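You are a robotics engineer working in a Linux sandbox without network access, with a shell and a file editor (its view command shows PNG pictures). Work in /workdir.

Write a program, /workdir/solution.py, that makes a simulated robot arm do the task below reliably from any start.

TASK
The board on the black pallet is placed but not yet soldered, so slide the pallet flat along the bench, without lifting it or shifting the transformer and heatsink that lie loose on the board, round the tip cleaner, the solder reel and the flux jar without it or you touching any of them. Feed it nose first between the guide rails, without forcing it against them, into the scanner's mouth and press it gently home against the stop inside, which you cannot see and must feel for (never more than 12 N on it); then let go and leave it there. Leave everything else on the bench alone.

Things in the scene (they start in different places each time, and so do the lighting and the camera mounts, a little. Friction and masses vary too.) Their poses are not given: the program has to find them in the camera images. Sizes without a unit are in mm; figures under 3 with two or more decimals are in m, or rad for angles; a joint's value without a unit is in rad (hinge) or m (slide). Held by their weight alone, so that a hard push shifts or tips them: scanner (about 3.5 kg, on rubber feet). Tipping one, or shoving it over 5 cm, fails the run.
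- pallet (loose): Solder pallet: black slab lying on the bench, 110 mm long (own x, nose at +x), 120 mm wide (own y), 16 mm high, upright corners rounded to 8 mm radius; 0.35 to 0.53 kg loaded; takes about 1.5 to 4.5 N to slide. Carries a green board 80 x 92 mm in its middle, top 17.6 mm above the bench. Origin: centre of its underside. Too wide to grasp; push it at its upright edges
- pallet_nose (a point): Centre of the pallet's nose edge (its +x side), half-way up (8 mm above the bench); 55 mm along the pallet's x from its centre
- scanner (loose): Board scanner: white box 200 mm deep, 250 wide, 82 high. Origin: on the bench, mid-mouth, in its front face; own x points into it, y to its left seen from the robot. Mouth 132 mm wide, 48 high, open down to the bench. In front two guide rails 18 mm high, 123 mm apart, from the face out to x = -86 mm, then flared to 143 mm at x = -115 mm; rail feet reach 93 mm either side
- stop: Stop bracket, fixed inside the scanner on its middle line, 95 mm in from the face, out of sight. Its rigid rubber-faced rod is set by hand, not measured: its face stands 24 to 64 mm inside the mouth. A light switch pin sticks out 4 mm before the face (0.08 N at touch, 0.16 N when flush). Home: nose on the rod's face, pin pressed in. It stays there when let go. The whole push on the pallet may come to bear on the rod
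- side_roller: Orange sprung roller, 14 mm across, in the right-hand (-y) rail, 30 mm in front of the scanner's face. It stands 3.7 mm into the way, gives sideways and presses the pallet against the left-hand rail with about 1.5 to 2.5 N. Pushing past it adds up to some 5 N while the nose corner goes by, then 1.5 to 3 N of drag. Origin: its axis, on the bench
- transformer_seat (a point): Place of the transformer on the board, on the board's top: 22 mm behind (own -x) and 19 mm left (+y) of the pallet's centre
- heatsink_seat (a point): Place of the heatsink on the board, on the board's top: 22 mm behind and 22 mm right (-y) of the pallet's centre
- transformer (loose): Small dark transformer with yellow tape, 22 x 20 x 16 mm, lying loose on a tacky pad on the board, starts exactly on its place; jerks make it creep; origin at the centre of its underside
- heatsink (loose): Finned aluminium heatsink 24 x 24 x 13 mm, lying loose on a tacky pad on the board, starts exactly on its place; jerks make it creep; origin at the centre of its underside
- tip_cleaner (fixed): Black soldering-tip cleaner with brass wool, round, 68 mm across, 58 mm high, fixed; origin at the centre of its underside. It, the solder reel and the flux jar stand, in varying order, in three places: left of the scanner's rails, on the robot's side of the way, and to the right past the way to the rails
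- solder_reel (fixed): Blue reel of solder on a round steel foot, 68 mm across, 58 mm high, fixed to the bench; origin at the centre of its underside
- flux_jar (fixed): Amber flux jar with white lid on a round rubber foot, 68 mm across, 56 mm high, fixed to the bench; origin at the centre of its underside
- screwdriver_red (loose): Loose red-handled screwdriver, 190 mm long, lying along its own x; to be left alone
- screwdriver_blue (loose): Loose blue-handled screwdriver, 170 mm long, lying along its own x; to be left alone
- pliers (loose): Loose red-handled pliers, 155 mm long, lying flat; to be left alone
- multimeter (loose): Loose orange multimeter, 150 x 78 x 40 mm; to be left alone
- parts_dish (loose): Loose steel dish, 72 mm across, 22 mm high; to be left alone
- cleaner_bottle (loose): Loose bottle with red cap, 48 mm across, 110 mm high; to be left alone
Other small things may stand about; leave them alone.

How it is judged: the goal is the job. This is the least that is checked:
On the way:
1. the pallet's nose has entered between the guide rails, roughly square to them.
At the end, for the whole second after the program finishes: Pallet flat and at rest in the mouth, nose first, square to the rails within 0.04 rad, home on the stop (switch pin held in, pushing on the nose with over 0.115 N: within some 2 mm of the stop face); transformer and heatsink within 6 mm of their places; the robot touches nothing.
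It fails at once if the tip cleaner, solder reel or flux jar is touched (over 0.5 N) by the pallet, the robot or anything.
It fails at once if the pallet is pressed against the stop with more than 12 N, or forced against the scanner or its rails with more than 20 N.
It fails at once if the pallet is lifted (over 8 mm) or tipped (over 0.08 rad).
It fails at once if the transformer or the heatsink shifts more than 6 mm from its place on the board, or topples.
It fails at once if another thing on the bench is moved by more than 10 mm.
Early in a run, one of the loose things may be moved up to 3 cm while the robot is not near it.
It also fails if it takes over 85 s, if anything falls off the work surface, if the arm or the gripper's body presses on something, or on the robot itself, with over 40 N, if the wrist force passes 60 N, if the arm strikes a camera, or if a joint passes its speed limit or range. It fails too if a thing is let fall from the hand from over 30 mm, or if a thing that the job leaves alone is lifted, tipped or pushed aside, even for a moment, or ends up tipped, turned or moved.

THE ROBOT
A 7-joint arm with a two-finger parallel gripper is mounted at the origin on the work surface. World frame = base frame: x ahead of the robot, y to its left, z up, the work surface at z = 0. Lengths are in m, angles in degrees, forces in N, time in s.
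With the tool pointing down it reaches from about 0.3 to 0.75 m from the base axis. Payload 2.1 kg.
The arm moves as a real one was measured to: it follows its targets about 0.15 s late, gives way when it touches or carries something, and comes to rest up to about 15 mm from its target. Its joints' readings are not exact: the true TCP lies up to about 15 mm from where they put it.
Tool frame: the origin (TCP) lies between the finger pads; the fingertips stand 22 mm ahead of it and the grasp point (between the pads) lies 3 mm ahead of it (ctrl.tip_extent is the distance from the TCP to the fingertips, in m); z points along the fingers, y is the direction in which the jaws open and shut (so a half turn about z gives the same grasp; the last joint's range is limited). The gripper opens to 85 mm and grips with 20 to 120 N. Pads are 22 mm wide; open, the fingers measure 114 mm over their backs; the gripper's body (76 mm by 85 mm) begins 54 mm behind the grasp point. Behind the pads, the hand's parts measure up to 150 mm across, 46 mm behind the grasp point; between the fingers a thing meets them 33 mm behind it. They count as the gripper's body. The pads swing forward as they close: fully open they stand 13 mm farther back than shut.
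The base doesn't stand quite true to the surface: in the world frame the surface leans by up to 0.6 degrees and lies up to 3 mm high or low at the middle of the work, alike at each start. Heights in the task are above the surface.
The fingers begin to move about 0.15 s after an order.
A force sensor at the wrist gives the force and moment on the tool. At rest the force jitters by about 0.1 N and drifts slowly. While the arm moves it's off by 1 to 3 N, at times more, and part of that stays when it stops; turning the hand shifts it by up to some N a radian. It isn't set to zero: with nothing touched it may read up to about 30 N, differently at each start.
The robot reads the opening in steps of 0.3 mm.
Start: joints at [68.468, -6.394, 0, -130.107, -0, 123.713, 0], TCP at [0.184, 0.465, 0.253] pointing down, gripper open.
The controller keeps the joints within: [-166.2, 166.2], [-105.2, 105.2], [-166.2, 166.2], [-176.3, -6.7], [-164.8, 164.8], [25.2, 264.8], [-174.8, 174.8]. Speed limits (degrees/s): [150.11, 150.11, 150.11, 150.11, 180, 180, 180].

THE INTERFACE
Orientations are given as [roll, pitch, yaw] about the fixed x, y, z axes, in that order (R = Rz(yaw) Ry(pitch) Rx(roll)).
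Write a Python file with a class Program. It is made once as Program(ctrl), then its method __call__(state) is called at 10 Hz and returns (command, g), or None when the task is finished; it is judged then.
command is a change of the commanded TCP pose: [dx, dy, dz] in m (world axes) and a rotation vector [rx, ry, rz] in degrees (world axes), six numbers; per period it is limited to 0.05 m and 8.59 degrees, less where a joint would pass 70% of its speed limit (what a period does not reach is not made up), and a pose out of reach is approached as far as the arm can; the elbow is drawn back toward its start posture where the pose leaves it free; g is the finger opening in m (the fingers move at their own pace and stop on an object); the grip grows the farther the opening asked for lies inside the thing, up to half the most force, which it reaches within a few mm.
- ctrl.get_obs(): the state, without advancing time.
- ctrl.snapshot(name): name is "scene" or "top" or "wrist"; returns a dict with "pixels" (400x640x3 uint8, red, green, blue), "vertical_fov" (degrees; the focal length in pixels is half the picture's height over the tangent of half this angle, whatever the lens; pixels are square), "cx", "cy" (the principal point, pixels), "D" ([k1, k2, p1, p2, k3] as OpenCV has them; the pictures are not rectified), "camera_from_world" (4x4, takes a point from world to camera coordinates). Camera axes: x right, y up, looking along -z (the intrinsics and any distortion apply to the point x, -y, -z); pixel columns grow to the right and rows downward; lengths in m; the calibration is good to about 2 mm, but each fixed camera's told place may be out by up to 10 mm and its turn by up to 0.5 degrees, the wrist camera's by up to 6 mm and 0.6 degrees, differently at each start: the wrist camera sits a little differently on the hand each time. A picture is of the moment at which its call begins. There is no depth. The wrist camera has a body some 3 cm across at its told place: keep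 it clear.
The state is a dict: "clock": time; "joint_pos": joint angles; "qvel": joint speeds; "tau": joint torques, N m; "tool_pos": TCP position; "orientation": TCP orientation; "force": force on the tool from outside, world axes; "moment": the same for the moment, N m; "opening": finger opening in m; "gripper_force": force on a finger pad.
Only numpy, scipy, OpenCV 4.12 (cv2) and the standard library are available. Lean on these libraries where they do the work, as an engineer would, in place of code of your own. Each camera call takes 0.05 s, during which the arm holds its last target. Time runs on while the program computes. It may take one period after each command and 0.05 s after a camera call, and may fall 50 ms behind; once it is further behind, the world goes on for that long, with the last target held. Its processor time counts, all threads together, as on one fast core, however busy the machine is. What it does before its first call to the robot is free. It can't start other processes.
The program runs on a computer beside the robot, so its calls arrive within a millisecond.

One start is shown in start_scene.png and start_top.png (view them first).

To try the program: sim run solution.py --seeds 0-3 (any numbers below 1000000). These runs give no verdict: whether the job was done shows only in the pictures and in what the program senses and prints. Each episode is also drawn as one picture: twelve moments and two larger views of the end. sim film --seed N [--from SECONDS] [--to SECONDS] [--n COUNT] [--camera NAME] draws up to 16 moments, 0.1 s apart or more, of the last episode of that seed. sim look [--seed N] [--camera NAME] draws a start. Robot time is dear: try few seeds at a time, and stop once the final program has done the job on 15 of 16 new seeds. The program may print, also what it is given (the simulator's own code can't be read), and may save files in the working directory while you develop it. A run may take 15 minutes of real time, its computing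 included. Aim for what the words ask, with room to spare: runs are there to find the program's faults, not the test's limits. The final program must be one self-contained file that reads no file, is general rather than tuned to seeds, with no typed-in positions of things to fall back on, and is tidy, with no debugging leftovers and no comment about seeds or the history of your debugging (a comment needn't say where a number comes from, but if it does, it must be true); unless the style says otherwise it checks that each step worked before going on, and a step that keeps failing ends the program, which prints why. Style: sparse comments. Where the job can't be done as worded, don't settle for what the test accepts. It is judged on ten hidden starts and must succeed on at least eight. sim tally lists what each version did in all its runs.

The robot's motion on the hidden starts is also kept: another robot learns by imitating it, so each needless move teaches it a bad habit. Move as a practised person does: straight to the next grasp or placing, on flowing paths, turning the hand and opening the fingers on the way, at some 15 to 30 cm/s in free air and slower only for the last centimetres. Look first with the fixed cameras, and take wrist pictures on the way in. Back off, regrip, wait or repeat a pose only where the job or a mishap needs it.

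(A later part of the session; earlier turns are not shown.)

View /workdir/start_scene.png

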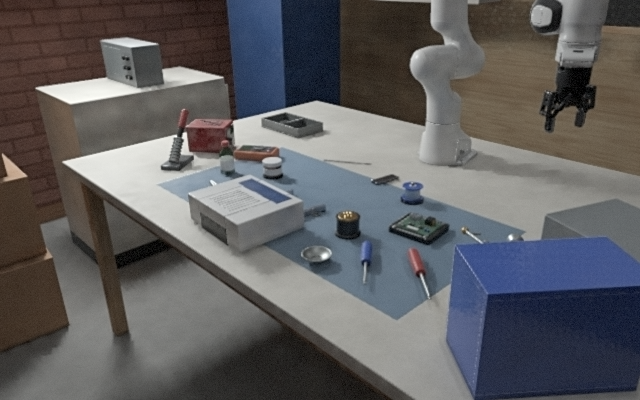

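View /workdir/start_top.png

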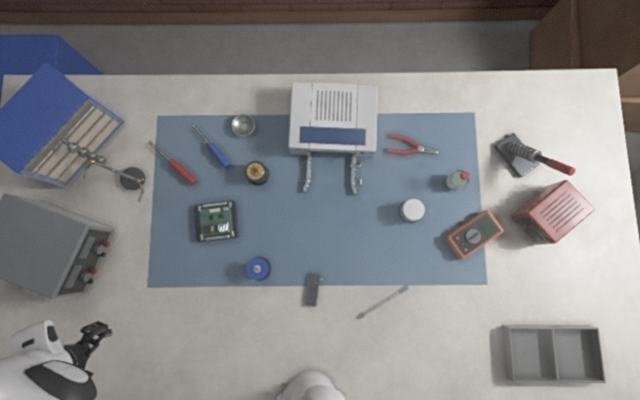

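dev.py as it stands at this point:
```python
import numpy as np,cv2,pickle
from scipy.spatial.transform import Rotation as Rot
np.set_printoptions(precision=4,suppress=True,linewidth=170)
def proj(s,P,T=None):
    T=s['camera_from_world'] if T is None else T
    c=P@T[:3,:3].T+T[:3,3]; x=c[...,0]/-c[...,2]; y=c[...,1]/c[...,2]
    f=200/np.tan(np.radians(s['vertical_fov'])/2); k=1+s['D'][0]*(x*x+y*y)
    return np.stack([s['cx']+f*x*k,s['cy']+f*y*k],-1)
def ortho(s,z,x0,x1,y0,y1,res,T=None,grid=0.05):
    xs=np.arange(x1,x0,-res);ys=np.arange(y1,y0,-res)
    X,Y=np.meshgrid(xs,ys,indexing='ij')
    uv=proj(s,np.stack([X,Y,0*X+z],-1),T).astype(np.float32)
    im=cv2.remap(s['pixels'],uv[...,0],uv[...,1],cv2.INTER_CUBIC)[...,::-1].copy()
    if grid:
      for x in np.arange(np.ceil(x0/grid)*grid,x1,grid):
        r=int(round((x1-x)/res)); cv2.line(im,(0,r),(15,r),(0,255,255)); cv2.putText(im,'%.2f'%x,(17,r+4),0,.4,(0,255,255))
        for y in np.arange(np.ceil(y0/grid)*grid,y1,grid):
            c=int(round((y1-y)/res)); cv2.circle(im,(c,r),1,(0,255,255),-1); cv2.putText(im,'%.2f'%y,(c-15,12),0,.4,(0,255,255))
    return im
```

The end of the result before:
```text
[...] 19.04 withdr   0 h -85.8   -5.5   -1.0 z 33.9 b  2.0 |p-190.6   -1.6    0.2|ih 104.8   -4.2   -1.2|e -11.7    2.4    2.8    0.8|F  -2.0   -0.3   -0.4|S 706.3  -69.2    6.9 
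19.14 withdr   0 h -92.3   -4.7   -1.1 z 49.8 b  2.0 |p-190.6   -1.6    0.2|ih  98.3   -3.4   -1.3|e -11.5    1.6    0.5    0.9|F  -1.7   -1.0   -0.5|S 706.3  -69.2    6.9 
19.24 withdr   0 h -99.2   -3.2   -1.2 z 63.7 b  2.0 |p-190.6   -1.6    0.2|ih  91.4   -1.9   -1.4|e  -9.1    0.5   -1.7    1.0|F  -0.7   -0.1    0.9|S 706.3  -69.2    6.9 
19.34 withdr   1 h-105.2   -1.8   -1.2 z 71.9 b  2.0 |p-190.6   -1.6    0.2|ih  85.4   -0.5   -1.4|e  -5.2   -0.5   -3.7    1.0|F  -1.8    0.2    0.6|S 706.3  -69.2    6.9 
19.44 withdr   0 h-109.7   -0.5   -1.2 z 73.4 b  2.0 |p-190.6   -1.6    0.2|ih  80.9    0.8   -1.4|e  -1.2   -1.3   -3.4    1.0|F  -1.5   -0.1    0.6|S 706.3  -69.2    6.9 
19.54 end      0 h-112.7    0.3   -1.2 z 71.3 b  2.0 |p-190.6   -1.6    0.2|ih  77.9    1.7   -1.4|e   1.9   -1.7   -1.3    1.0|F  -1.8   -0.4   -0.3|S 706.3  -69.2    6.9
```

View /workdir/pics/film_15_1.png

```bash
cd /workdir; cat >> dev.py <<'E'
import glob
def shots(n): return sum((pickle.load(open(f,'rb')) for f in sorted(glob.glob(f'd/run{n}.sh*'))),[])
E
python3 -c "
from dev import *
S=shots(1)
def at(t,n):return min((s for s in S if s[0]==n),key=lambda s:abs(s[1]['clock']-t))[2]['pixels'][...,::-1]
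I=[at(t,'wrist') for t in (6.6,7.05,9.8,12.3,17.5,19.6)]+[at(t,'top') for t in (3.6,5.8)]
cv2.imwrite('m.png',np.vstack([np.hstack(I[i:i+2]) for i in (0,2,4,6)]))"
```

View /workdir/m.png

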